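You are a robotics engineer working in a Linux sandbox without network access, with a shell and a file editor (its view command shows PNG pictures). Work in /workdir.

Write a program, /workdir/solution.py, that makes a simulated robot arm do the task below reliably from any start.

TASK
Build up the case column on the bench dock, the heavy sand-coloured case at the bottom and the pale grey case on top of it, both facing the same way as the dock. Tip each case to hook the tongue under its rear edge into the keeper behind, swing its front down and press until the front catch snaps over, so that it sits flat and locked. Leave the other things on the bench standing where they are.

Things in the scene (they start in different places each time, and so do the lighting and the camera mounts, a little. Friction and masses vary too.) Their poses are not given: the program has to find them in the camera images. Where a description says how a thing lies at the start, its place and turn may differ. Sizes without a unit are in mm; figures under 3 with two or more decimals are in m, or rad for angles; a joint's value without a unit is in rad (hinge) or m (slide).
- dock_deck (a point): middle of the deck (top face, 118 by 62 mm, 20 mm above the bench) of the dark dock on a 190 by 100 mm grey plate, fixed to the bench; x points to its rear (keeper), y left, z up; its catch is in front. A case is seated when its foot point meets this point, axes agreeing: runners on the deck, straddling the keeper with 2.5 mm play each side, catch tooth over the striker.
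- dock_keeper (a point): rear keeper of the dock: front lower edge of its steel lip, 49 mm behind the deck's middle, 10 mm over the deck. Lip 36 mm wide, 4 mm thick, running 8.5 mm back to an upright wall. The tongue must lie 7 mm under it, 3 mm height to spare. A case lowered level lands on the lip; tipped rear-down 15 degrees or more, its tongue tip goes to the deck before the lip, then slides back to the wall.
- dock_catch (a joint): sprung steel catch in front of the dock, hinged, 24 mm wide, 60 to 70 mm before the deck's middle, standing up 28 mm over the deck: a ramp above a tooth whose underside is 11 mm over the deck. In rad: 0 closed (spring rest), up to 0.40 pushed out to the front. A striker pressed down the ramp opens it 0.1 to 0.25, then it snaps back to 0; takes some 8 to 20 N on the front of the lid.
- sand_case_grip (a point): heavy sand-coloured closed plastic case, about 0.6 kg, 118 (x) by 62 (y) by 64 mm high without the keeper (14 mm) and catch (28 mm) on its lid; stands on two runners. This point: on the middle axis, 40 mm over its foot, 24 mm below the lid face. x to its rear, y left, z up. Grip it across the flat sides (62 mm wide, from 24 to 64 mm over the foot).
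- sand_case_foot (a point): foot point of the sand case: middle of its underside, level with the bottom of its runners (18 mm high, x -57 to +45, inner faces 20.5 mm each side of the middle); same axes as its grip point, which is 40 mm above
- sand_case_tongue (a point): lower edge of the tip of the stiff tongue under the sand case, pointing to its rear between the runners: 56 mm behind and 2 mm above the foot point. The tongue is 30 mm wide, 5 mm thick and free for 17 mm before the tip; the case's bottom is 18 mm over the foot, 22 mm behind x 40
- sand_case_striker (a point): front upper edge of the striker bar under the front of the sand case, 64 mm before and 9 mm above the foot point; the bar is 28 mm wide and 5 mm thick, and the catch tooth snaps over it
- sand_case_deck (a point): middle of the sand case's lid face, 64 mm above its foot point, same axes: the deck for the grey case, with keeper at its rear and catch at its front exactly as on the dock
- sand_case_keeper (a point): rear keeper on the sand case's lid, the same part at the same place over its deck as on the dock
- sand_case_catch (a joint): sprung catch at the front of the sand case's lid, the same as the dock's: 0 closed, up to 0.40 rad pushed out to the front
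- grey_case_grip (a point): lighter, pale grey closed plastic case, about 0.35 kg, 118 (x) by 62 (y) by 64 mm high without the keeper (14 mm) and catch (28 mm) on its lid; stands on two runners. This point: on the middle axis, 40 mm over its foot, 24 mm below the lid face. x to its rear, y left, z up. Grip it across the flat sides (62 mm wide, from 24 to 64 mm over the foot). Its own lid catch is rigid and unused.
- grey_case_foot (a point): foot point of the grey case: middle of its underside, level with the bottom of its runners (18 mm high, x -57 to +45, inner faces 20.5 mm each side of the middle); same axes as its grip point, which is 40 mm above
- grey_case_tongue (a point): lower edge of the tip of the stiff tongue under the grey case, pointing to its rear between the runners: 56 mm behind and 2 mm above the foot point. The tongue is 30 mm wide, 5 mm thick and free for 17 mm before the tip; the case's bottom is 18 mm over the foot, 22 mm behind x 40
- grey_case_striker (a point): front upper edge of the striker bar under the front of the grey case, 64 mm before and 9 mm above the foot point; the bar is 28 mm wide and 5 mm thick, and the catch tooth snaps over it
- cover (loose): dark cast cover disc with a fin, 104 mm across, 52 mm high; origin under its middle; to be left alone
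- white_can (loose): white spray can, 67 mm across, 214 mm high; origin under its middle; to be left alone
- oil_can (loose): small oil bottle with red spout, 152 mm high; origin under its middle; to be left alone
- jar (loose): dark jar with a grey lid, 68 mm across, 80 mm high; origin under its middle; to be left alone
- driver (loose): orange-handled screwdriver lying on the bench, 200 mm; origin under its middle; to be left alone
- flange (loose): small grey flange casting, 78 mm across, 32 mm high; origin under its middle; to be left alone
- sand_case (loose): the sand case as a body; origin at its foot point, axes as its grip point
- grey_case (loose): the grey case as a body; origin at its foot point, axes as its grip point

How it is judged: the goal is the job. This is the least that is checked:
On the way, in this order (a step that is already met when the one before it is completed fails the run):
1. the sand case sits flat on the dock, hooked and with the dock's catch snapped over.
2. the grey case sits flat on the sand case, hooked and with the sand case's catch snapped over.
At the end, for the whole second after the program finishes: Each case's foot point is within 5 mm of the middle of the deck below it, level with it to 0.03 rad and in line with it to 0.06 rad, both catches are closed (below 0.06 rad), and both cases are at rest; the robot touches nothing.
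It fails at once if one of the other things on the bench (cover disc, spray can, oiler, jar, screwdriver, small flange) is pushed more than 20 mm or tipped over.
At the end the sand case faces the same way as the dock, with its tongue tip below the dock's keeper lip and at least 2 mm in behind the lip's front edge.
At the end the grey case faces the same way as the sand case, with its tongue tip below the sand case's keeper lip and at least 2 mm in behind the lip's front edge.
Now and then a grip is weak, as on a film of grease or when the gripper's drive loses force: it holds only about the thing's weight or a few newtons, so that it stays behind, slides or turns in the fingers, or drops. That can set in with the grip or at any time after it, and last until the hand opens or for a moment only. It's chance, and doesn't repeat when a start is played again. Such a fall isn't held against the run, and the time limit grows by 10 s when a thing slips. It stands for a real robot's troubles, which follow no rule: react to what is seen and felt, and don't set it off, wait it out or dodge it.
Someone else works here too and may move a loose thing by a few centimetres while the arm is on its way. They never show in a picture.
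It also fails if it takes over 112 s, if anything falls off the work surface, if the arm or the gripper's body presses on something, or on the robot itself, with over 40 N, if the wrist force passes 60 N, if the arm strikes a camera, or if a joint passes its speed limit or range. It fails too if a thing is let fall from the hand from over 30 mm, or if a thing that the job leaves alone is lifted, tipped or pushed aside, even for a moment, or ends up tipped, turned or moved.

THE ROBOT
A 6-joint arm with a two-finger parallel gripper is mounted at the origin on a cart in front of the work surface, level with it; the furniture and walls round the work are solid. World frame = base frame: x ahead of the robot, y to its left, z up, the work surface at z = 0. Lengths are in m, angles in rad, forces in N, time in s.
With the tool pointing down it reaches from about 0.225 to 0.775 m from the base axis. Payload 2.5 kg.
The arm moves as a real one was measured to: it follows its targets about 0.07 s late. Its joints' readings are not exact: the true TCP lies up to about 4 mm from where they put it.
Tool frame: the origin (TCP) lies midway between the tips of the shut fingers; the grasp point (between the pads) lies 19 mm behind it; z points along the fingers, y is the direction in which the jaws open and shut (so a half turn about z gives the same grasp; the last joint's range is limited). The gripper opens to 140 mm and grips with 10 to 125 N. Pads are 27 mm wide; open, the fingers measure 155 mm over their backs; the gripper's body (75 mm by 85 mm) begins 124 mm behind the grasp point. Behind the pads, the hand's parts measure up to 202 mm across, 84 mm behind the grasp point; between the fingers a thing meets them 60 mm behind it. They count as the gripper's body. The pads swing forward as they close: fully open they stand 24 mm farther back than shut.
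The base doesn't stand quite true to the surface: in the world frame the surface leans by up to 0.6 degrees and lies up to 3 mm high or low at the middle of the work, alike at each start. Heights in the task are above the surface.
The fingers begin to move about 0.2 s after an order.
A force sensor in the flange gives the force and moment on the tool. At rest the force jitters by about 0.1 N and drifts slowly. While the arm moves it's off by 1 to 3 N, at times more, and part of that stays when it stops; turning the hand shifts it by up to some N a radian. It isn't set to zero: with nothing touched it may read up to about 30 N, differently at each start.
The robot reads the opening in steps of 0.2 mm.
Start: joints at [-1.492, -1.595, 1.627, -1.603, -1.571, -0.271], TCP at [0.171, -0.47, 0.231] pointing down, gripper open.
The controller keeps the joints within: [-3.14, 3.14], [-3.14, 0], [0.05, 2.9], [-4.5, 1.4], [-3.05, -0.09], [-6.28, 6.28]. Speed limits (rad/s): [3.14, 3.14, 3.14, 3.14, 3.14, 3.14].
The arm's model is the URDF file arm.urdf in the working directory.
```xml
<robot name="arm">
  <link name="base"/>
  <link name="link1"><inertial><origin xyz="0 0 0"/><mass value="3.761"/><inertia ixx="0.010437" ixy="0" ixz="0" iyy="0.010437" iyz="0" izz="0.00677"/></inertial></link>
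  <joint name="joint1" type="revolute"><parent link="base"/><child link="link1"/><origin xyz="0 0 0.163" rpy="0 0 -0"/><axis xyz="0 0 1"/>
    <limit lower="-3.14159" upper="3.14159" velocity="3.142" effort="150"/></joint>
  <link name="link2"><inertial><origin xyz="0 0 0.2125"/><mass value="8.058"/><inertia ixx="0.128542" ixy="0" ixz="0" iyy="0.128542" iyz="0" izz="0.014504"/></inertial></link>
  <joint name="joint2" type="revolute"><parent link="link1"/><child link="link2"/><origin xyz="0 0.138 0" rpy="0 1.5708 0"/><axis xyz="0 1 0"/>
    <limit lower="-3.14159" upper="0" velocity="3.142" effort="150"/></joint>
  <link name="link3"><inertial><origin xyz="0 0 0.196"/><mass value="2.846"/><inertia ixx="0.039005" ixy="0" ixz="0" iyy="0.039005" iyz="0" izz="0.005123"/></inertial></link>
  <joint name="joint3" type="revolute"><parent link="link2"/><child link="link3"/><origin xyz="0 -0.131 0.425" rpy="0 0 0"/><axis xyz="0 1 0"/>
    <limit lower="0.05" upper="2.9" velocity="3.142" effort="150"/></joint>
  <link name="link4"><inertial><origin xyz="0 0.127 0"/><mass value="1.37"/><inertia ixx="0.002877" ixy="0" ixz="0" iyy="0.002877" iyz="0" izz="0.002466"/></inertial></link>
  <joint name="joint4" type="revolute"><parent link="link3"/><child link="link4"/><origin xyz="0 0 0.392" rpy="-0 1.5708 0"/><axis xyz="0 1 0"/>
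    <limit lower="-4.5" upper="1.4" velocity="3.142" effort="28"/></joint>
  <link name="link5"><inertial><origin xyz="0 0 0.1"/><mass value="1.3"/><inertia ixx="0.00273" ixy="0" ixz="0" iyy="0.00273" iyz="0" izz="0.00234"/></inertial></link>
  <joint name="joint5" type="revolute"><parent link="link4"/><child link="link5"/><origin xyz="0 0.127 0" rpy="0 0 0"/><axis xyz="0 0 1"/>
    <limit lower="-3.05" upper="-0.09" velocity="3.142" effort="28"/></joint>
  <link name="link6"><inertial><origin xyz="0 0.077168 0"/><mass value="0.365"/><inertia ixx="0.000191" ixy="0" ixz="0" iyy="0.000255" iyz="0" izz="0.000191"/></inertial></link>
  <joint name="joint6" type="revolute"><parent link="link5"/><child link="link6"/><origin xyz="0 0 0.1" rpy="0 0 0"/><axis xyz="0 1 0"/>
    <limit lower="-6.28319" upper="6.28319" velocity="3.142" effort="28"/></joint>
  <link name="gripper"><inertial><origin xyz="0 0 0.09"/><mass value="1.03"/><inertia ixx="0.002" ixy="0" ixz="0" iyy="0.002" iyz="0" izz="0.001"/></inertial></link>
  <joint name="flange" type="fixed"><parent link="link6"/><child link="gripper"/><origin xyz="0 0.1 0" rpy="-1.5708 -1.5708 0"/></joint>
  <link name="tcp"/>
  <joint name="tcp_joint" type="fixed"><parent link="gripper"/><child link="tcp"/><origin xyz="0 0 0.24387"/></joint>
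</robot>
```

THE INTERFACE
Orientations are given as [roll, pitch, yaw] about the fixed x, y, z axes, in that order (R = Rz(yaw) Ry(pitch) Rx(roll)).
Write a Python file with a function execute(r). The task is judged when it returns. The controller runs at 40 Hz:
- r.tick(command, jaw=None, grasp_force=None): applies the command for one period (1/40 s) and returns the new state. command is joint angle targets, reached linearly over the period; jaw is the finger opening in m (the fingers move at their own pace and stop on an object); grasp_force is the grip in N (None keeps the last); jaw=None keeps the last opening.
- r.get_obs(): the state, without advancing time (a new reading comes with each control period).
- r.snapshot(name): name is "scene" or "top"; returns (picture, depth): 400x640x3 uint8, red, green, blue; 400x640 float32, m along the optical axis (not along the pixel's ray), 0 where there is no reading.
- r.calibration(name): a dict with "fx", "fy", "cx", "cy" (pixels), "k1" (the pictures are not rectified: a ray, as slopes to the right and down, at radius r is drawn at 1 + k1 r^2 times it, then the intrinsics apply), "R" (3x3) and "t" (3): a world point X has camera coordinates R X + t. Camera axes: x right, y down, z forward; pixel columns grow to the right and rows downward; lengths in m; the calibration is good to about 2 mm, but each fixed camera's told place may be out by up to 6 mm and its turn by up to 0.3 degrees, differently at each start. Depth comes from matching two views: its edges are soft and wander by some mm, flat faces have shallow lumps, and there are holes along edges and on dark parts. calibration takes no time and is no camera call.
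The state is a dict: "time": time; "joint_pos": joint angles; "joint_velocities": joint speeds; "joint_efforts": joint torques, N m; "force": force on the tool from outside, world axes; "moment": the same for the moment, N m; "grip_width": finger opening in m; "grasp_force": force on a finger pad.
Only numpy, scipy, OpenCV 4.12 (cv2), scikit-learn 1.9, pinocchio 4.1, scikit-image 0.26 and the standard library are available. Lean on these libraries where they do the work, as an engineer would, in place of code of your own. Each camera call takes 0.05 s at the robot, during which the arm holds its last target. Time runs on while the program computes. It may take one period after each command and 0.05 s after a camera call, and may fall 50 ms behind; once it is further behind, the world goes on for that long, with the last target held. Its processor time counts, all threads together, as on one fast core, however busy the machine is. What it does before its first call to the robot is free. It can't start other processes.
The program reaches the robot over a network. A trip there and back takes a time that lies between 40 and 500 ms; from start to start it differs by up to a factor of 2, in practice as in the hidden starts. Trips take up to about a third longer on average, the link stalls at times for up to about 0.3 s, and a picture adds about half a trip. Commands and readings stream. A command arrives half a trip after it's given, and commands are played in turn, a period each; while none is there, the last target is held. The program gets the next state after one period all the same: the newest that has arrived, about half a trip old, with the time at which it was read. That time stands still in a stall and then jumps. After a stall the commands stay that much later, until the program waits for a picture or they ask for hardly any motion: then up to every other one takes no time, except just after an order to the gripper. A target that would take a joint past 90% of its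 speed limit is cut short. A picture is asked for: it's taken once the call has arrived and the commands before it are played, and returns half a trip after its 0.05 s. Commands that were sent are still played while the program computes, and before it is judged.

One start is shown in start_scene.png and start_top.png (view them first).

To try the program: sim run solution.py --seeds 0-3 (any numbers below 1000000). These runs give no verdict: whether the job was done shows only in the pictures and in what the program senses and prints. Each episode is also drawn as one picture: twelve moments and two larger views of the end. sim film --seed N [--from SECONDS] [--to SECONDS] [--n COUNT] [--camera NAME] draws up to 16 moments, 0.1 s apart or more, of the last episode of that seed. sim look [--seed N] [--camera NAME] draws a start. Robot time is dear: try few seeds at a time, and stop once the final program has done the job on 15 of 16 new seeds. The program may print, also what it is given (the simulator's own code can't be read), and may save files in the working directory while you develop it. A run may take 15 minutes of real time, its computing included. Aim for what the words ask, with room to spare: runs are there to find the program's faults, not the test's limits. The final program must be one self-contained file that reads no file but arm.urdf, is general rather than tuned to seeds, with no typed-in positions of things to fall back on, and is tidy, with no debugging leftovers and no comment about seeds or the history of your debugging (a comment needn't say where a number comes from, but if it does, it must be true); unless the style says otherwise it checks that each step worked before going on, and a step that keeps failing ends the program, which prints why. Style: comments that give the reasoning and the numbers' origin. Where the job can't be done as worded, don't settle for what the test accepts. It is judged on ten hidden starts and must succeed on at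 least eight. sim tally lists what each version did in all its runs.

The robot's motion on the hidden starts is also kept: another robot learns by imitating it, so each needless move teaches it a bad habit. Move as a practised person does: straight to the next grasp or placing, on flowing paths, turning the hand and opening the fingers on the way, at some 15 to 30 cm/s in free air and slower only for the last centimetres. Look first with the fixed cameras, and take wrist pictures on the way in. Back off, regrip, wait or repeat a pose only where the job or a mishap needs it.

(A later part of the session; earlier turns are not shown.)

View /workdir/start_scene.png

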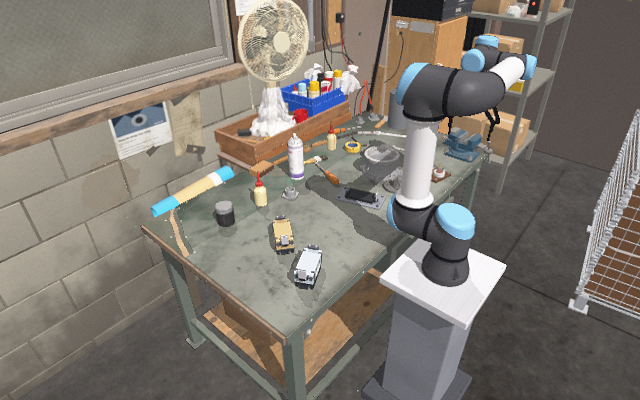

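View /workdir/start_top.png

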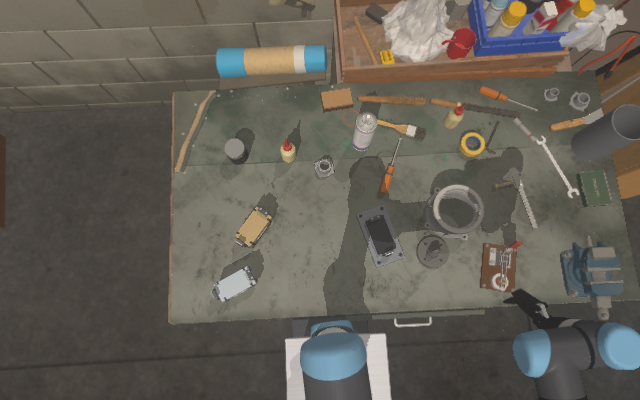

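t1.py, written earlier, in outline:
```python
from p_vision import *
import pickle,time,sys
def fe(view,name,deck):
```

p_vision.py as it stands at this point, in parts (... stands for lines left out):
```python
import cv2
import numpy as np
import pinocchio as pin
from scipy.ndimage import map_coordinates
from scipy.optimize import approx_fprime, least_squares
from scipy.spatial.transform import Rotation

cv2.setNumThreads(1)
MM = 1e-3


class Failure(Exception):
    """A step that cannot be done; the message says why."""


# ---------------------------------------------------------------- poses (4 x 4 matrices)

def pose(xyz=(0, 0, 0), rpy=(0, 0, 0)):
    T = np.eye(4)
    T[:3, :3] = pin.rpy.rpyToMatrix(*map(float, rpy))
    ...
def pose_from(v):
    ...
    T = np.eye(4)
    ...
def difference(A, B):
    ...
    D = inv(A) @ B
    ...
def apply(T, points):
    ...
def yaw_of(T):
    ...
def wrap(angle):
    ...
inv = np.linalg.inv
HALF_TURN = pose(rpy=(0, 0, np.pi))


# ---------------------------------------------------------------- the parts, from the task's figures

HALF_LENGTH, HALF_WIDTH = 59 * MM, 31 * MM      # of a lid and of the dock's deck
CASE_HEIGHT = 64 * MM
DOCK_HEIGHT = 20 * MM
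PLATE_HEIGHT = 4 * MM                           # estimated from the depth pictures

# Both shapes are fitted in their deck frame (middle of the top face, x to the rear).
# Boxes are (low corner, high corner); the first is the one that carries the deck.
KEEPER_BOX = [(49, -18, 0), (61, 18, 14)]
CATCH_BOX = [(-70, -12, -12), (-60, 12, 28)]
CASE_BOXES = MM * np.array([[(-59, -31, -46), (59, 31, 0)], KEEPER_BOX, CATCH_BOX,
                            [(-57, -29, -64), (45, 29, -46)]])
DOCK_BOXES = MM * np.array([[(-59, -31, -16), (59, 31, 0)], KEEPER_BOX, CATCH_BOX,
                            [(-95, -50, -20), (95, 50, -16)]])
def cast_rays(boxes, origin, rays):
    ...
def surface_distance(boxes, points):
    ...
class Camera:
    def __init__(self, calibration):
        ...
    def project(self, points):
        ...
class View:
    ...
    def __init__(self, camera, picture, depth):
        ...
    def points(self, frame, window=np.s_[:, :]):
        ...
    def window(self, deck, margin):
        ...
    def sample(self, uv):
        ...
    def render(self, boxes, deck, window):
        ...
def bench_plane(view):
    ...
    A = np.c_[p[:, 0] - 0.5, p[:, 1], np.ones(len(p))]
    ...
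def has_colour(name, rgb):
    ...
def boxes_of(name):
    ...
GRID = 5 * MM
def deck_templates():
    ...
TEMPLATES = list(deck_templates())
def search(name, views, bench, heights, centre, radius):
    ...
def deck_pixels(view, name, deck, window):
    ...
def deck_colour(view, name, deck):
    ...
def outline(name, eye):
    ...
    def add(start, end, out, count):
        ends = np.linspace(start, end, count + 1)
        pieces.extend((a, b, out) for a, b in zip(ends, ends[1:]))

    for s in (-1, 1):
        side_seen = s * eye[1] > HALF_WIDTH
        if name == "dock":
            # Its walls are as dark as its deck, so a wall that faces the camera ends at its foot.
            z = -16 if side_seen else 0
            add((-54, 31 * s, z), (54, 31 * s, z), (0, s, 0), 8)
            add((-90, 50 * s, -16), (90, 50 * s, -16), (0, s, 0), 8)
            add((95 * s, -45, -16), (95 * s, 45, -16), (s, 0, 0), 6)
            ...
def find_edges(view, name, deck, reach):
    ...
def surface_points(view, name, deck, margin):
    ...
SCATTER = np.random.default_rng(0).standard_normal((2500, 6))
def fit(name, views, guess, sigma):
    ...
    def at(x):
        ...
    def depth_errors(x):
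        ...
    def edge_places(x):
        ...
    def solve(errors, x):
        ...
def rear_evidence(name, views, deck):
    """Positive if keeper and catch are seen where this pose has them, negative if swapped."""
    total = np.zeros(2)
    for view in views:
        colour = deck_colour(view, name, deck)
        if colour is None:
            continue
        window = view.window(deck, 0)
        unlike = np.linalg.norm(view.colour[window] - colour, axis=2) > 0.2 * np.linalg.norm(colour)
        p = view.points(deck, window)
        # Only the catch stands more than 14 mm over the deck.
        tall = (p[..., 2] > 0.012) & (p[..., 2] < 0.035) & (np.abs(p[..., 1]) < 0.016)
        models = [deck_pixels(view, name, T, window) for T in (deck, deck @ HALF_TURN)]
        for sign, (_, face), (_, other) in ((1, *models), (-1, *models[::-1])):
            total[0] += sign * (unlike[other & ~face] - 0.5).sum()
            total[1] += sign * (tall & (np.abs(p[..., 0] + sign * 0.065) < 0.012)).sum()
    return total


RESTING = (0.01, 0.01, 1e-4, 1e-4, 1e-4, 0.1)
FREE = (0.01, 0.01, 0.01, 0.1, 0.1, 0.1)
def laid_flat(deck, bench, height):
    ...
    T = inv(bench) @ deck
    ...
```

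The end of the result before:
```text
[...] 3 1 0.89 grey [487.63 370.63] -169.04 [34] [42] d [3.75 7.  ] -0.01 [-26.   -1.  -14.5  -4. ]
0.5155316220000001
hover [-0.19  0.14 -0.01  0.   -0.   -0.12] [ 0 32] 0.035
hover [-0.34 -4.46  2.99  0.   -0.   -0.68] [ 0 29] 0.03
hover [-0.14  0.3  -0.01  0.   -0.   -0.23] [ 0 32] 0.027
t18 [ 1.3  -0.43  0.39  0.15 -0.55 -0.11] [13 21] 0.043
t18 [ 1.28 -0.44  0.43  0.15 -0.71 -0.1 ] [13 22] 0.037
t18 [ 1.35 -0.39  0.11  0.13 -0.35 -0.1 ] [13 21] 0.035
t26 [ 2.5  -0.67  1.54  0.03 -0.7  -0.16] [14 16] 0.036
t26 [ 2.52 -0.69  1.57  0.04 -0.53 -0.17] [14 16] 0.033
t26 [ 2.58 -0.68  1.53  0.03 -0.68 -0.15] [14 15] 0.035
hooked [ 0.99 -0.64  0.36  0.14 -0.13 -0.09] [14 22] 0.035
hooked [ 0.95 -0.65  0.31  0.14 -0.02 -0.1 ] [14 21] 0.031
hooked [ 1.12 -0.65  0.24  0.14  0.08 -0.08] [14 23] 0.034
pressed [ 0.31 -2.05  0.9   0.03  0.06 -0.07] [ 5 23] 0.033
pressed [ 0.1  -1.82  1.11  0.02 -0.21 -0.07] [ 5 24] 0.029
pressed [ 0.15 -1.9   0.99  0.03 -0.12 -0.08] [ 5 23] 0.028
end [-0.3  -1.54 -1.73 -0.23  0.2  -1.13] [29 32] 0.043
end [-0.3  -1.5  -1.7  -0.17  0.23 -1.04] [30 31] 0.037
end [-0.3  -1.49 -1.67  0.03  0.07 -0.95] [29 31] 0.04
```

```bash
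cd /workdir; python - <<'E'
s=open('p_vision.py').read()
s=s.replace("add((-90, 50 * s, -16), (90, 50 * s, -16)","add((-90, 49.5 * s, -16), (90, 49.5 * s, -16)").replace("add((95 * s, -45, -16), (95 * s, 45, -16)","add((94.5 * s, -45, -16), (94.5 * s, 45, -16)")
s=s.replace("total = np.zeros(2)","total = 0").replace("total[0] +=","total +=").replace("total[1] += sign *","total += 0.5 * sign *")
s=s.replace("from scipy.ndimage import map_coordinates\n","").replace("from scipy.spatial.transform import Rotation\n","")
s=s.replace("PLATE_HEIGHT = 4 * MM                           # estimated from the depth pictures\n","")
s=s.replace('''    """A step that cannot be done; the message says why."""
''','''    """The job cannot be done; the message says why."""


class Mishap(Exception):
    """A step went wrong in a way that another try may mend."""
''')
open('p_vision.py','w').write(s)
E
cat > p_job.py <<'E'


def standing_things(view, bench):
    """Points, 10 mm apart, that fill the space under all that stands on the bench."""
    p = view.points(bench).reshape(-1, 3)
    world = apply(bench, p)
    p = p[(p[:, 2] > 0.012) & (p[:, 2] < 0.3) & (world[:, 0] > 0.28) & (world[:, 0] < 0.9)]
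    cells, index = np.unique(np.round(p[:, :2] / 0.01) @ (1, 1j), return_inverse=True)
    tops = np.zeros(len(cells))
    np.maximum.at(tops, index, p[:, 2])
    # Depth smears away thin tips such as the oiler's spout, so tall things count as taller.
    tops[tops > 0.1] += 0.04
    z = tops[:, None] - np.arange(0, 0.34, 0.02)
    column = np.nonzero(z > 0.01)[0]
    return apply(bench, np.c_[cells.real[column] * 0.01, cells.imag[column] * 0.01, z[z > 0.01]])


def box_points(boxes):
    """Points at most 13 mm apart that fill the boxes."""
    grids = [np.meshgrid(*[np.linspace(a, b, int((b - a) / 0.013) + 2) for a, b in box.T]) for box in boxes]
    return np.vstack([np.reshape(grid, (3, -1)).T for grid in grids])


CASE_POINTS = box_points(CASE_BOXES)


# ---------------------------------------------------------------- paths

PERIOD = 1 / 40
CRUISE, ACCELERATION = 0.28, 0.6                # m/s and m/s^2 in free air
TURN_LENGTH = 0.19                              # m that a radian of turn counts as: 1.5 rad/s at cruise
DOWN = pose(rpy=(np.pi, 0, 0))


def coordinates(tool):
    """x, y, z, roll, pitch, yaw, with roll and pitch 0 when the tool points straight down."""
    return np.r_[tool[:3, 3], pin.rpy.matrixToRpy((tool @ DOWN)[:3, :3])]


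def tool_at(c):
    return pose(c[:3], c[3:]) @ DOWN


def raised(T, height):
    return pose((0, 0, height)) @ T


def blend(waypoints, overlap, speed=CRUISE):
    """Coordinates for each period along straight legs. Each leg begins before the last has ended,
    by the share `overlap` of the shorter one, which rounds the corners and leaves no stops."""
    legs, end, last = [], 0, 0
    for leg in np.diff(waypoints, axis=0):
        length = max(np.linalg.norm(leg[:3]), TURN_LENGTH * np.linalg.norm(leg[3:]))
        if length < 1e-4:
            continue
        ramp = min(speed / ACCELERATION, np.sqrt(length / ACCELERATION))
        duration = length / (ACCELERATION * ramp) + ramp
        count = int(duration / PERIOD) + 2
        t = (np.arange(count) + 0.5) / count * duration
        rate = 1 - np.cos(np.pi * np.minimum(np.minimum(t, duration - t) / ramp, 1))
        begin = end - int(overlap * min(count, last))
        legs.append((begin, np.outer(rate / rate.sum(), leg)))
        end, last = begin + count, count
    steps = np.zeros((end + 1, 6))
    for begin, leg in legs:
        steps[begin + 1:begin + 1 + len(leg)] += leg
    return waypoints[0] + steps.cumsum(0)


def hand_boxes(opening):
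    """Fingers, their links and the gripper's body in the tool frame, from the task's figures."""
    inner = opening / 2 / MM
    return MM * np.array([[(-14, inner, -70), (14, inner + 9, -3)],
                          [(-14, -inner - 9, -70), (14, -inner, -3)],
                          [(-20, -inner - 42, -143), (20, inner + 42, -79)],
                          [(-43, -43, -260), (43, 43, -143)]])


def clearance(tool, obstacles, opening, held=None):
    """Distance of the hand, and of the case held in it at pose `held`, from the obstacle points."""
    p = apply(inv(tool), obstacles)
    p = p[(np.abs(p[:, :2]).max(1) < 0.13) & (p[:, 2] < 0.07)]
    distance = surface_distance(hand_boxes(opening), p).min(initial=0.05)
    if held is not None:
        distance = surface_distance(CASE_BOXES, apply(inv(held), p)).min(initial=distance)
    return distance


# ---------------------------------------------------------------- the arm

class Arm:
    def __init__(self, robot):
        self.robot = robot
        self.model = pin.buildModelFromUrdf("arm.urdf")
        self.data, self.tcp = self.model.createData(), self.model.getFrameId("tcp")
        self.state = robot.get_obs()
        self.joints = np.array(self.state["joint_pos"])
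        self.target = self.forward(self.joints)
        self.opening = self.state["grip_width"]
        self.order = {}
        self.forces = [self.state["force"]]

    def forward(self, joints):
        pin.forwardKinematics(self.model, self.data, joints)
        return pin.updateFramePlacement(self.model, self.data, self.tcp).homogeneous

    def measured(self):
        return self.forward(np.array(self.state["joint_pos"]))

    def force(self):
        return np.mean(self.forces[-2:], axis=0)

    def set_jaw(self, opening, force=None):
        """Goes out with the next command."""
        self.order = {"jaw": opening, "grasp_force": force}

    def send(self, tool):
        joints = self.joints
        for _ in range(10):
            error = difference(self.forward(joints), tool)
            if np.abs(error).max() < 1e-6:
                break
            joints = joints + np.linalg.solve(pin.computeFrameJacobian(self.model, self.data, joints, self.tcp), error)
        if np.abs(error).max() > 1e-4 or np.abs(joints - self.joints).max() > 2.8 * PERIOD:
            raise Failure("the path leaves the arm's reach")
        self.joints, self.target = joints, tool
        self.state = self.robot.tick(joints, **self.order)
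        self.order = {}
        self.forces.append(self.state["force"])

    def wait(self, done, limit):
        """Hold still until `done()`; False if that takes over `limit` seconds."""
        for _ in range(int(limit / PERIOD)):
            if done():
                return True
            self.send(self.target)
        return False

    def follow(self, path, check=None):
        """Run along the path. If `check` raises a mishap, brake along it and pass the mishap on."""
        for i, c in enumerate(path[1:], 1):
            self.send(tool_at(c))
            try:
                if check:
                    check()
            except Mishap:
                for k in i + np.linspace(0.9, 0.1, 9).cumsum():
                    self.send(tool_at([np.interp(k, np.arange(len(path)), axis) for axis in path.T]))
                raise

    def move(self, *tools, overlap=0.6, speed=CRUISE, check=None):
        """Short move through the given poses."""
        waypoints = np.array([coordinates(T) for T in (self.target, *tools)])
        waypoints[:, 5] = np.unwrap(waypoints[:, 5])
        self.follow(blend(waypoints, overlap, speed), check)

    def turn_to(self, tool):
        """The turn about the vertical to reach this pose, and the last joint's angle after it: the
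        way round that turns hand and wrist least while keeping that joint in its range."""
        here, there = self.target[:2, 3], tool[:2, 3]
        swing = np.arctan2(there[1], there[0]) - np.arctan2(here[1], here[0])
        turns = wrap(yaw_of(tool) - yaw_of(self.target)) + 2 * np.pi * np.arange(-1, 2)
        wrist = self.joints[5] + swing - turns
        best = np.argmin(np.abs(turns) + np.abs(swing - turns) + 100 * (np.abs(wrist) > 5.9))
        return turns[best], wrist[best]

    def route(self, tool, obstacles, held=None, rise=0.0, drop=0.0):
        """The lowest, roundest path to `tool` that keeps 25 mm from the obstacles (less near ends
        that are themselves closer), rising at least `rise` and coming down at least `drop`."""
        start, goal = coordinates(self.target), coordinates(tool)
        goal[5] = start[5] + self.turn_to(tool)[0]
        opening = self.opening if held is None else 2 * HALF_WIDTH
        ends = [0.8 * clearance(T, obstacles, opening, held) for T in (self.target, tool)]
        for extra in np.arange(0, 0.26, 0.02):
            level = min(start[2] + rise, goal[2] + drop) + extra
            up, over = start.copy(), goal.copy()
            up[2], over[2] = max(start[2] + rise, level), max(goal[2] + drop, level)
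            for overlap in (0.85, 0.5):
                path = keep_off_base(blend(np.array([start, up, over, goal]), overlap))
                samples = path[::4]
                allowed = [end + 0.25 * np.linalg.norm(samples[:, :2] - c[:2], axis=1)
                           for end, c in zip(ends, (start, goal))]
                allowed = np.minimum(np.minimum(*allowed), 0.025) - 0.002
                if all(clearance(tool_at(c), obstacles, opening, held) > a for c, a in zip(samples, allowed)):
                    return path
        raise Failure("there is no clear path")


def keep_off_base(path):
    """Bow a path outwards where it would pass within 0.36 m of the base, close to the arm itself."""
    chord = path[-1, :2] - path[0, :2]
    if np.linalg.norm(chord) < 0.2:
        return path
    reach = np.linalg.norm(path[:, :2], axis=1)
    bow = max(0, min(0.36, reach[0], reach[-1]) - reach.min())
    share = (path[:, :2] - path[0, :2]) @ chord / (chord @ chord)
    path[:, :2] *= (1 + 4 * bow * share * (1 - share) / reach)[:, None]
    return path


# ---------------------------------------------------------------- hooking a case on

TIP = MM * np.array([56, 0, 2 - 64])            # the tongue's tip in the case's deck frame
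TILT = np.radians(19)                           # 15 degrees are needed; the rest is margin
# Before the slide the tip is 9 mm ahead of the lip. The look is taken high enough for a case that
# has sagged in the fingers to clear the keeper.
ENTRY_X, LOOK_Z = 40 * MM, 40 * MM
WALL_X = 56 * MM                                # 57.5 mm, less the lean of the 5 mm thick tip
SWING_RADIUS = 45 * MM                          # from the runners' rear corner to under the grip
FIRM, LIGHT = 80, 15                            # N; a light grip carries a case, but lets it yield


def tipped(x, z, tilt):
    """Pose over its deck of a case tipped rear-down, with the tongue's tip at x and its lowest
    point at z. Below 10 degrees that is the runners' rear corner, 11 mm before and 2 mm under it."""
    lift = max(0, 2 * MM * np.cos(tilt) - 11 * MM * np.sin(tilt))
    return pose((x, 0, z + lift), (0, tilt, 0)) @ pose(-TIP)


class Hooking:
    """The moves by feel. They work in the deck's upright middle plane, in three coordinates: the
    x and z of `tipped`, and the tilt as an arc length at SWING_RADIUS."""
    X, Z, ARC = range(3)

    def __init__(self, arm, deck, held):
        self.arm, self.deck, self.held = arm, deck, held
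        self.zero = np.mean(arm.forces[-4:], axis=0)
        self.spot = np.array([ENTRY_X, LOOK_Z, TILT * SWING_RADIUS])
        # The load makes the joints sag a little behind their targets.
        self.sag = self.spot_of(arm.measured()) - self.spot_of(arm.target)
        # What the look revealed is taken out on the way down.
        self.error = difference(self.tool(self.spot), arm.target)
        self.ticks = 0

    def tool(self, spot):
        return self.deck @ tipped(spot[0], spot[1], spot[2] / SWING_RADIUS) @ inv(self.held)

    def spot_of(self, tool):
        case = inv(self.deck) @ tool @ self.held
        tip, tilt = apply(case, TIP), np.arctan2(case[0, 2], case[2, 2])
        return np.array([tip[0], tip[2] - apply(tipped(0, 0, tilt), TIP)[2], tilt * SWING_RADIUS])

    def reached(self):
        return self.spot_of(self.arm.measured()) - self.sag

    def force(self):
        return (self.arm.force() - self.zero) @ self.deck[:3, :3]

    def resisted(self, axis, sign):
        """True once a push of 3.5 N has come on; a slow drift of the sensor does not count."""
        sudden = (self.arm.force() - np.median(self.arm.forces[-20:-5], axis=0)) @ self.deck[:3, axis]
        return sign * self.force()[axis] > 3.5 and sign * sudden > 2

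    def feel(self, axis, goal, free, fast, slow, lead, felt):
        """Advance along one coordinate until `felt()`, easing the others to `goal`. Returns the
        coordinate at which it was felt, or None if the goal was reached first.

        Up to `free` no contact is expected. Beyond it the command never runs more than `lead`
        ahead of the last reading, which bounds the force however late the link is."""
        sign, speed, idle = np.sign(goal[axis] - self.spot[axis]), 0, 0
        while not felt():
            here = sign * self.spot[axis]
            room = max(sign * self.reached()[axis], sign * free) + lead - here
            room = min(room, sign * goal[axis] - here)
            wanted = min(fast, slow + 5 * max(0, sign * free - here), max(0, room) / 0.08)
            speed = min(wanted, speed + 5 * fast * PERIOD)
            idle = idle + 1 if speed < 0.5 * MM else 0
            if idle > 1 / PERIOD:
                return None
            step = np.clip(0.3 * (goal - self.spot), -0.4 * MM, 0.4 * MM)
            step[axis] = sign * speed * PERIOD
            self.spot += step
            self.ticks += 1
            left = (1 + np.cos(np.pi * min(1, self.ticks * PERIOD / 0.5))) / 2
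            self.arm.send(self.tool(self.spot) @ pose_from(left * self.error))
        return self.reached()[axis]

    def touch_deck(self):
        goal = np.array([ENTRY_X, -6 * MM, self.spot[self.ARC]])
        z = self.feel(self.Z, goal, 3 * MM, 0.08, 5 * MM, 2.2 * MM, lambda: self.resisted(2, 1))
        if z is None:
            raise Mishap("the tongue did not meet the deck")
        if z > 5 * MM:
            raise Mishap("the case met something above the deck")
        self.floor = z + 0.2 * MM

    def slide_in(self):
        """Skim back under the lip until the wall is felt."""
        goal = np.array([WALL_X + 5 * MM, self.floor + 0.6 * MM, self.spot[self.ARC]])
        x = self.feel(self.X, goal, WALL_X - 3 * MM, 0.03, 7 * MM, 2.8 * MM,
                      lambda: self.reached()[self.X] > ENTRY_X + 3 * MM and self.resisted(0, -1))
        if x is not None and x < WALL_X - 4.5 * MM:
            raise Mishap("the tongue stopped short of the keeper's wall")
        # A wall that is not felt means that the case gave way in the fingers, already hooked.
        self.wall = WALL_X if x is None else x - 0.6 * MM

    def swing_down(self):
        """Swing the front down and press it home; True if the catch was felt to snap.

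        The catch's ramp pushes the case rearwards with some 10 N, and that ends at the snap."""
        peak, snapped = 0, False

        def pressed():
            nonlocal peak, snapped
            push, _, press = self.force()
            tilt = self.reached()[self.ARC] / SWING_RADIUS
            if tilt < np.radians(12):
                peak = max(peak, push)
                snapped |= peak > 4 and push < 0.5 * peak and tilt < np.radians(3.5)
            return snapped or (press > 28 and tilt < TILT - 0.03)

        goal = np.array([self.wall, self.floor + 0.2 * MM, np.radians(-3) * SWING_RADIUS])
        self.feel(self.ARC, goal, np.radians(9) * SWING_RADIUS, 14 * MM, 5 * MM, 2.2 * MM, pressed)
        return snapped


# ---------------------------------------------------------------- the job

# The TCP is 19 mm beyond the grasp point, which goes to the grip point 24 mm under the lid.
GRASP = pose((0, 0, -43 * MM)) @ DOWN
HOVER = 0.09                                    # over the grasp: the fingertips clear the lid's catch
OPEN = 0.1                                      # 19 mm to spare on each side, twice the cameras' error
BELOW = {"sand": "dock", "grey": "sand"}
TRIES = 5


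class Job:
    def __init__(self, robot):
        self.robot = robot
        self.cameras = {name: Camera(robot.calibration(name)) for name in ("top", "scene")}
        self.arm = Arm(robot)
        self.decks = {}                         # where the dock's deck and the lids are believed to be
        self.seen = {}
        self.held = None                        # pose of the held case in the tool frame

    # ------------------------------------------------------------ seeing

    def look(self, *names):
        """Pictures from the fixed cameras; those already taken from this arm pose are used again."""
        names = names or tuple(self.cameras)
        for name in names:
            if name not in self.seen or np.abs(self.seen[name][0] - self.arm.target).max() > 1e-4:
                self.seen[name] = self.arm.target, View(self.cameras[name], *self.robot.snapshot(name))
        return [self.seen[name][1] for name in names]

    def survey(self):
        """Find dock and cases, and bring the two cameras into agreement, each giving way by half:
        in height and tilt by the bench top, along the bench by the three things."""
        views = self.look()
        planes = [bench_plane(view) for view in views]
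        self.bench = planes[0] @ pose_from(difference(*planes) / 2)
        for view, plane in zip(views, planes):
            view.camera.pose = self.bench @ inv(plane) @ view.camera.pose
        pairs = []
        for name, height in (("dock", DOCK_HEIGHT), ("sand", CASE_HEIGHT), ("grey", CASE_HEIGHT)):
            score, deck = search(name, views[:1], self.bench, [height], self.bench[:3, 3], 0.55)
            if score < 0.45:
                raise Failure(f"the {name} {'' if name == 'dock' else 'case '}is not to be seen")
            if rear_evidence(name, views, fit(name, views[:1], deck, RESTING)[0]) < 0:
                deck = deck @ HALF_TURN
            self.decks[name] = fit(name, views[:1], deck, RESTING)[0]
            other, agree = fit(name, views[1:], self.decks[name], RESTING)
            pairs.append((self.decks[name][:3, 3], other[:3, 3], agree[0]))

        top, scene, agree = map(np.array, zip(*pairs))
        weight = np.minimum(agree / 25, 1)[:, None] ** 2 * [[2], [1], [1]]

        def mismatch(x):
            moved = apply(self.bench @ pose((x[0], x[1], 0), (0, 0, x[2])) @ inv(self.bench), scene)
            return np.r_[(weight * (moved - top) / MM).ravel(), x / (0.01, 0.01, 0.005)]

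        x = least_squares(mismatch, np.zeros(3), loss="soft_l1", x_scale=MM).x
        half = self.bench @ pose((x[0] / 2, x[1] / 2, 0), (0, 0, x[2] / 2)) @ inv(self.bench)
        views[0].camera.pose = inv(half) @ views[0].camera.pose
        views[1].camera.pose = half @ views[1].camera.pose
        self.decks = {name: inv(half) @ deck for name, deck in self.decks.items()}

        self.things = standing_things(views[0], self.bench)
        for name in BELOW:
            local = apply(inv(self.decks[name]), self.things)
            self.things = self.things[(np.abs(local[:, :2]) > (0.095, 0.055)).any(1)]

    def obstacles(self, but=None):
        return np.vstack([self.things] + [apply(self.decks[n], CASE_POINTS) for n in BELOW if n != but])

    def locate(self, name, views, heights, radius):
        """The case's pose, searched for round where it was believed to be; None if not seen well."""
        believed = self.decks[name]
        score, deck = search(name, views, self.bench, heights, believed[:3, 3], radius)
        if score < 0.35:
            return None
        if abs(wrap(yaw_of(deck) - yaw_of(believed))) > np.pi / 2:
            deck = deck @ HALF_TURN
        if len(heights) > 1:
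            deck = fit(name, views, deck, FREE)[0]
        flat = laid_flat(deck, self.bench, CASE_HEIGHT)
        on_bench = abs(difference(flat, deck)[2]) < 5 * MM
        if rear_evidence(name, views, deck) < -12:
            deck, flat = deck @ HALF_TURN, flat @ HALF_TURN
        deck, agree = fit(name, views, flat, RESTING) if on_bench else fit(name, views, deck, FREE)
        return deck if agree.sum() >= 16 else None

    def find_again(self, name):
        """Find a case that may have come to rest anywhere, moving the arm aside if it hides it."""
        heights = np.arange(CASE_HEIGHT, 0.17, 0.013)
        deck = self.locate(name, self.look(), heights, 0.25)
        if deck is None:
            aside = coordinates(self.arm.target)
            side = np.arctan2(*self.decks[name][1::-1, 3]) - 0.6
            aside[:5] = 0.42 * np.cos(side), 0.42 * np.sin(side), 0.26, 0, 0
            self.travel(tool_at(aside))
            deck = self.locate(name, self.look(), heights, 0.45)
        if deck is None:
            raise Failure(f"the {name} case is not to be seen standing upright")
        self.decks[name] = deck

    def seat(self, name):
        return self.decks[BELOW[name]] @ pose((0, 0, CASE_HEIGHT))

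    def posture(self, name):
        """How the case is believed to lie: "seated", "hooked" (its front still up) or "loose"."""
        _, y, z, roll, pitch, yaw = difference(self.seat(name), self.decks[name])
        tip = apply(inv(self.decks[BELOW[name]]) @ self.decks[name], TIP)
        if abs(y) > 5 * MM or abs(yaw) > 0.06 or abs(roll) > 0.06 or abs(tip[0] - WALL_X) > 6 * MM or tip[2] > 8 * MM:
            return "loose"
        return "seated" if abs(pitch) < 0.035 and abs(z) < 4 * MM else "hooked"

    def inspect(self, name, snapped):
        """Look at a case that was left on its deck. The snap alone counts if the arm hides it."""
        deck, agree = fit(name, self.look(), self.seat(name), (3 * MM, 3 * MM, 4 * MM, 0.005, 0.06, 0.015))
        self.decks[name] = deck
        if agree.sum() < 16 and snapped:
            self.decks[name] = self.seat(name)
        elif agree.sum() < 16 or self.posture(name) == "loose":
            self.find_again(name)

    # ------------------------------------------------------------ the hand

    def travel(self, tool, **options):
        if np.abs(tool - self.arm.target).max() > 1e-4:
            self.arm.follow(self.arm.route(tool, self.obstacles(), **options))

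    def open_hand(self, opening=OPEN):
        arm = self.arm
        arm.opening = opening
        arm.set_jaw(opening, FIRM)
        if not arm.wait(lambda: arm.state["grip_width"] > 0.068, 3):
            raise Failure("the gripper does not open")
        self.held = None

    def between_fingers(self):
        return abs(self.arm.state["grip_width"] - 2 * HALF_WIDTH) < 4 * MM

    def firm(self):
        return self.between_fingers() and self.arm.state["grasp_force"] > 0.75 * FIRM

    def check_grip(self):
        if not self.firm():
            raise Mishap("the grip has gone weak" if self.between_fingers() else "the case has left the hand")

    def choose_grasp(self, name):
        """Tool pose and opening: the hand's way round that turns the wrist least on the way there
        and back, in the middle of the case unless a neighbour leaves too little room."""
        deck, arm = self.decks[name], self.arm
        carry = wrap(yaw_of(self.seat(name)) - yaw_of(deck))

        def effort(grasp):
            turn, wrist = arm.turn_to(deck @ grasp)
            return abs(turn) + abs(wrist - arm.joints[5]) + 10 * (abs(wrist - carry) > 5.3)

        grasp = min((GRASP, GRASP @ HALF_TURN), key=effort)
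        obstacles = self.obstacles(but=name)
        options = [(deck @ pose((x, 0, 0)) @ grasp, opening) for x in (0, -0.018, 0.018) for opening in (OPEN, 0.088)]
        return max(options, key=lambda o: min(0.012, clearance(o[0], obstacles, o[1])))

    def hover(self, name):
        """Go over the case, setting the fingers on the way."""
        tool, opening = self.choose_grasp(name)
        self.arm.opening = opening
        self.arm.set_jaw(opening)
        self.travel(raised(tool, HOVER))

    def pick(self, name, fresh):
        arm = self.arm
        self.hover(name)
        if not fresh:
            # Someone may have moved the case while the arm was on its way.
            deck = self.locate(name, self.look("scene"), [CASE_HEIGHT], 0.17)
            if deck is None:
                self.find_again(name)
                self.hover(name)
            elif np.abs(difference(self.decks[name], deck) / (1, 1, 1, 10, 10, 10)).max() > 3 * MM:
                print(f"the {name} case has been moved")
                self.decks[name] = deck
        tool, arm.opening = self.choose_grasp(name)
        arm.set_jaw(arm.opening)
        arm.move(raised(tool, HOVER), tool, overlap=0.5, speed=0.2)
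        self.held = inv(tool) @ self.decks[name]
        arm.set_jaw(0, FIRM)
        if not arm.wait(self.firm, 2):
            self.open_hand(arm.opening)
            raise Mishap("the fingers found no firm grip")

    def back_out(self, name):
        """Undo the hooking with a light grip: front up, tongue out from under the lip, lift."""
        arm, deck = self.arm, self.decks[BELOW[name]]
        case = inv(deck) @ arm.target @ self.held
        tip = apply(case, TIP)
        tilted = pose(tip + (0, 0, MM), (0, TILT, yaw_of(case))) @ pose(-TIP)
        out = pose((min(0, ENTRY_X - tip[0]), 0, 0)) @ tilted
        arm.set_jaw(0, LIGHT)
        arm.move(*[deck @ T @ inv(self.held) for T in (tilted, out, raised(out, LOOK_Z))], overlap=0.2, speed=0.06)

    def near_keeper(self, name):
        tip = apply(inv(self.decks[BELOW[name]]) @ self.arm.target @ self.held, TIP)
        return bool(np.all(np.abs(tip - (0.05, 0, 0)) < (0.02, 0.035, 0.02)))

    def set_down(self, name):
        """Stand a badly held case on the nearest free bit of bench. The grip is light, so that the
        case settles back in the fingers, however far it has slid or turned."""
        arm, obstacles = self.arm, self.obstacles(but=name)
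        here = laid_flat(arm.target @ self.held, self.bench, CASE_HEIGHT)
        shifts = 0.025 * (np.indices((25, 25)).reshape(2, -1).T - 12)
        for shift in shifts[np.argsort(np.linalg.norm(shifts, axis=1))]:
            deck = laid_flat(pose((*shift, 0)) @ here, self.bench, CASE_HEIGHT)
            tool = deck @ inv(self.held)
            within = tool[0, 3] > 0.33 and np.hypot(*tool[:2, 3]) < 0.72 and abs(tool[1, 3]) < 0.4
            if within and clearance(tool, obstacles, OPEN, self.held) > 0.025:
                break
        else:
            raise Failure("there is no free place to set the case down")

        def still_there():
            if not self.between_fingers():
                raise Mishap("the case has left the hand")

        if shift.any():
            arm.follow(arm.route(raised(tool, 0.04), obstacles, self.held, rise=0.015), still_there)
        arm.set_jaw(0, LIGHT)
        above = np.clip(arm.target[2, 3] - tool[2, 3], 0, 0.04)
        arm.move(raised(tool, above), speed=0.15, check=still_there)
        arm.move(tool, speed=0.04, check=still_there)

    def let_go(self, name):
        """After a mishap: leave the case where it can stand, and rise clear of it."""
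        arm = self.arm
        if self.held is not None:
            try:
                if self.between_fingers() and self.near_keeper(name):
                    self.back_out(name)
                if self.between_fingers():
                    self.set_down(name)
            except Mishap as mishap:
                print(mishap)
            self.decks[name] = arm.target @ self.held
            self.open_hand()
        # The fingertips go 50 mm over the lid of whatever the case could be standing on.
        lid = self.seat(name)[2, 3] if np.linalg.norm((arm.target - self.seat(name))[:2, 3]) < 0.15 else CASE_HEIGHT
        arm.move(raised(arm.target, max(0, lid + 0.05 - arm.target[2, 3])))

    # ------------------------------------------------------------ the steps

    def place(self, name):
        """Carry the held case to its deck, hook it on, press it home and let go of it. True if the
        catch was felt to snap."""
        arm, deck = self.arm, self.decks[BELOW[name]]
        if self.near_keeper(name):
            self.back_out(name)
            arm.set_jaw(0, FIRM)
            arm.wait(self.firm, 1.5)
        tool = deck @ tipped(ENTRY_X, LOOK_Z, TILT) @ inv(self.held)
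        arm.follow(arm.route(tool, self.obstacles(but=name), self.held, rise=0.045), self.check_grip)

        # Cameras and arm disagree by up to 10 mm, and there are 2.5 mm of play. Seeing the case in
        # the same cameras as the deck, and right over it, cancels those errors.
        views = self.look()
        arm.send(arm.target)
        self.check_grip()
        expected = arm.target @ self.held
        case, agree = fit(name, views, expected, (8 * MM, 8 * MM, 5 * MM, 0.004, 0.08, 0.004))
        _, _, sunk, _, turned, _ = difference(expected, case)
        if agree.sum() < 16 or abs(turned) > 0.08 or abs(sunk) > 12 * MM:
            raise Mishap("the case has shifted in the fingers")
        if abs(turned) < 0.03:
            # Within the pictures' noise: the angle at which the case was picked up is more exact.
            case = fit(name, views, expected, (8 * MM, 8 * MM, 5 * MM, 0.004, 0.005, 0.004))[0]
        self.held = inv(arm.target) @ case

        hooking = Hooking(arm, deck, self.held)
        hooking.touch_deck()
        hooking.slide_in()
        snapped = hooking.swing_down()
        self.decks[name] = self.seat(name)
        self.open_hand(0.09)
        return snapped

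    def press_front(self, name):
        """Press a hooked case home with the shut fingertips, just behind its lid's catch."""
        arm, seat = self.arm, self.seat(name)
        tools = [seat @ pose((-0.033, 0, 0)) @ DOWN @ turn for turn in (np.eye(4), HALF_TURN)]
        tool = min(tools, key=lambda T: abs(arm.turn_to(T)[0]))
        self.travel(raised(tool, 0.06))
        arm.opening = 0
        arm.set_jaw(0, FIRM)
        arm.wait(lambda: arm.state["grip_width"] < 0.01, 2)
        # On the catch's ramp the lid stands up to 20 mm high here; the arm's own error adds 8 mm.
        height = 0.028
        arm.move(raised(tool, height))
        zero = arm.force()[2]
        # 20 N at the front need 28 N here, as the case pivots on the runners' rear corner.
        while arm.force()[2] - zero < 28 and height > -0.015:
            reading = arm.measured()[2, 3] - tool[2, 3]
            height = min(height, max(height - 8 * MM * PERIOD, reading - 2.2 * MM))
            arm.send(raised(tool, height))
        arm.move(raised(tool, 0.05))
        return arm.force()

    def install(self, name, following):
        fresh = False
        for _ in range(TRIES):
            try:
                if fresh and self.posture(name) != "loose":
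                    self.press_front(name)
                    snapped = True
                else:
                    self.pick(name, fresh)
                    snapped = self.place(name)
                    if snapped and following:
                        # One look from over the next case serves for both.
                        self.hover(following)
                    else:
                        self.arm.move(raised(self.arm.target, HOVER))
                self.inspect(name, snapped)
                if snapped and self.posture(name) == "seated":
                    self.decks[name] = laid_flat(self.decks[name], self.decks[BELOW[name]], CASE_HEIGHT)
                    print(f"the {name} case is seated and locked")
                    return
                print(f"the {name} case is not locked yet")
            except Mishap as mishap:
                print(f"{name} case: {mishap}")
                self.let_go(name)
                self.find_again(name)
            fresh = True
        raise Failure(f"the {name} case could not be seated in {TRIES} tries")


def execute(r):
    job = Job(r)
    try:
        job.survey()
        job.install("sand", following="grey")
        job.install("grey", following=None)
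    except Failure as failure:
        print(f"stopped: {failure}")
E
cat > rec.py <<'E'


# ---- development recorder
import pickle as _pk, time as _time, os as _os
_exec=execute; _L=dict(ticks=[],pics=[],ev=[])
_sc=np.array([1e3,1e3,1e3,57.3,57.3,57.3])
np.set_printoptions(precision=1,suppress=True,linewidth=170)
_fit=fit
def fit(name,views,guess,sigma):
    a,n=_fit(name,views,guess,sigma)
    _L['ev'].append(('fit',len(_L['pics']),name,[(v.camera.pose.copy(),v.idx) for v in views],guess,np.array(sigma),a,n))
    if len(_L['ticks']): print('   fit',name,difference(guess,a)*_sc,n,'sig',np.round(sigma[4],3).item())
    return a,n
_search=search
def search(*a):
    s=_search(*a)
    if len(_L['ticks']) or s[0]<.65: print('   search',a[0],round(float(s[0]),2))
    return s
_re=rear_evidence
def rear_evidence(*a):
    s=_re(*a); print('   rear',a[0],round(float(s))); return s
_vi=View.__init__
def _vinit(s,*a): _vi(s,*a); s.idx=len(_L['pics'])-1
View.__init__=_vinit
_feel=Hooking.feel
def _f(s,axis,*a):
    i=len(_L['ticks']); x=_feel(s,axis,*a); _L['ev'].append(('feel',axis,i,len(_L['ticks']),s.deck,s.held,s.zero))
    print('   feel',axis,None if x is None else round(x*1e3 if axis<2 else x/SWING_RADIUS*57.3,2),'F',s.force(),'t',round(s.arm.state['time'],1),'dur',(len(_L['ticks'])-i)/40); return x
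Hooking.feel=_f
class _R:
    def __init__(s,r): s.r=r; s.get_obs=r.get_obs; s.calibration=r.calibration
    def snapshot(s,n):
        p=s.r.snapshot(n); _L['pics'].append((n,len(_L['ticks']),p)); return p
    def tick(s,q,**k):
        q,k=FAULT(len(_L['ticks']),q,k)
        o=s.r.tick(q,**k); _L['ticks'].append((q,k,o)); return o
def FAULT(i,q,k): return q,k
def execute(r):
    try: _exec(_R(r))
    finally:
        _L['cal']={n:r.calibration(n) for n in ('top','scene')}
        _pk.dump(_L,open('data/last.pkl','wb'))
E
cat > go.sh <<'E'
#!/bin/bash
cd /workdir; cat p_vision.py p_job.py > solution.py; cat solution.py rec.py $FAULT > dev.py
for s in "$@"; do sim run dev.py --seeds $s | grep -v "^1 run"; mv data/last.pkl data/run$s.pkl; done
E
chmod +x go.sh; ./go.sh 0
```

```text
seed 0: ran (42.95 s, 0.59 s of it while the program computed)
  peaks (forces smoothed over 0.04 s; joint_speed as a share of its limit): {'wrist_N': 30.68, 'joint_speed': 0.4}
  printed:
       rear dock -42
       rear sand 68
       rear grey -48
       search sand 0.61
       rear sand -3
       fit sand [-7.1 -9.5  0.  -0.  -0.  -4.3] [33] sig 0.0
       fit sand [ 3.1 -1.8 -2.6 -0.   0.2 -0. ] [18  8] sig 0.08
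       fit sand [ 3.  -1.8 -3.2 -0.   0.  -0. ] [17 13] sig 0.005
       feel 1 -1.68 F [-1.9  0.1  3.7] t 11.2 dur 2.175
       feel 0 57.53 F [-3.6  0.4  0.4] t 12.9 dur 1.725
       feel 2 0.03 F [ 1.6 -0.4 -0.8] t 15.3 dur 2.425
       fit sand [-0.3  1.  -1.4  0.   1.   0.1] [28 20] sig 0.06
    the sand case is seated and locked
       search grey 0.8
       rear grey 14
       fit grey [16.6 -1.5 -0.   0.   0.  -5.6] [26] sig 0.0
       fit grey [ 0.2 -1.4 -0.3  0.  -0.1 -0.1] [15 12] sig 0.08
       fit grey [ 0.4 -1.3 -0.7  0.  -0.  -0.1] [18 16] sig 0.005
       feel 1 -1.5 F [-0.8  0.8  4. ] t 25.3 dur 2.375
       feel 0 59.36 F [-3.6  0.9  0.2] t 27.6 dur 2.375
       feel 2 -1.88 F [ 1.1  2.3 28.3] t 31.1 dur 3.475
       fit grey [-2.8  1.9 -0.9 -0.  -0.7 -0.2] [ 0 30] sig 0.06
    the grey case is not locked yet
       fit grey [-1.3  1.3 -1.6 -0.1 -1.1 -0.2] [ 0 35] sig 0.06
    the grey case is seated and locked
seed 0 drawn, picture: /workdir/pics/film_7_0.png
```

```bash
cd /workdir; cat > pl.py <<'E'
from solution import *
import pickle,sys
from t1 import draw
np.set_printoptions(precision=1,suppress=True,linewidth=170)
m=pin.buildModelFromUrdf('arm.urdf'); dd=m.createData()
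def fk(q): pin.framesForwardKinematics(m,dd,np.array(q)); return dd.oMf[m.getFrameId('tcp')].homogeneous.copy()
def load(s): return pickle.load(open(f'data/run{s}.pkl','rb'))
def views(L,vs):
    out=[]
    for p,i in vs:
        n,_,raw=L['pics'][i]; c=Camera(L['cal'][n]); c.pose=p; out.append(View(c,*raw))
    return out
def plot(L,W=600,H=250):
    ev=[e for e in L['ev'] if e[0]=='feel']; ims=[]
    groups=[]
    for e in ev:
        if e[1]==1: groups.append([e])
        else: groups[-1].append(e)
    for g in groups:
        a,b=g[0][2],min(g[-1][3]+40,len(L['ticks'])); deck,held,zero=g[0][4:]
        im=np.full((H,W,3),255,np.uint8); X=np.arange(b-a)*1.6
        F=np.array([(t[2]['force']-zero)@deck[:3,:3] for t in L['ticks'][a:b]])
        C=[inv(deck)@fk(t[2]['joint_pos'])@held for t in L['ticks'][a:b]]
        tilt=np.array([np.degrees(np.arctan2(c[0,2],c[2,2])) for c in C]); tip=np.array([apply(c,TIP)*1e3 for c in C])
        for v in range(-20,41,10): cv2.line(im,(0,170-4*v),(W,170-4*v),(210,210,210) if v else (0,0,0))
        for e in g: cv2.line(im,(int((e[3]-a)*1.6),0),(int((e[3]-a)*1.6),H),(200,200,200))
        for y,c in ((F[:,0],(0,0,255)),(F[:,1],(0,180,0)),(F[:,2],(255,0,0)),(tilt,(0,0,0)),(tip[:,0]-56,(200,0,200)),(tip[:,2],(200,200,0))):
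            cv2.polylines(im,[np.c_[X,170-4*y].astype(np.int32)],False,c,1,cv2.LINE_AA)
        ims.append(im)
    while len(ims)<3: ims.append(np.full((H,W,3),255,np.uint8))
    return np.hstack(ims[:3])
def fits(L):
    last={}
    for e in L['ev']:
        if e[0]=='fit' and e[1]>2: last[e[1],e[2]]=e
    ims=[]
    for e in last.values():
        V=views(L,e[3]); col=[draw(v,e[2],e[6],4,27) for v in V]
        if len(col)<2: col=[col[0]*0]+col
        ims.append(np.vstack(col))
    im=np.hstack(ims)[:,:1800]; return np.pad(im,((0,0),(0,1800-im.shape[1]),(0,0)))
if __name__=="__main__":
    mode=sys.argv[1]
    cv2.imwrite('pics/m.png',np.vstack([f(load(s)) for s in sys.argv[2:] for k,f in (('p',plot),('f',fits)) if k in mode]))
E
python pl.py pf 0
```

View /workdir/pics/m.png

View /workdir/pics/film_7_0.png

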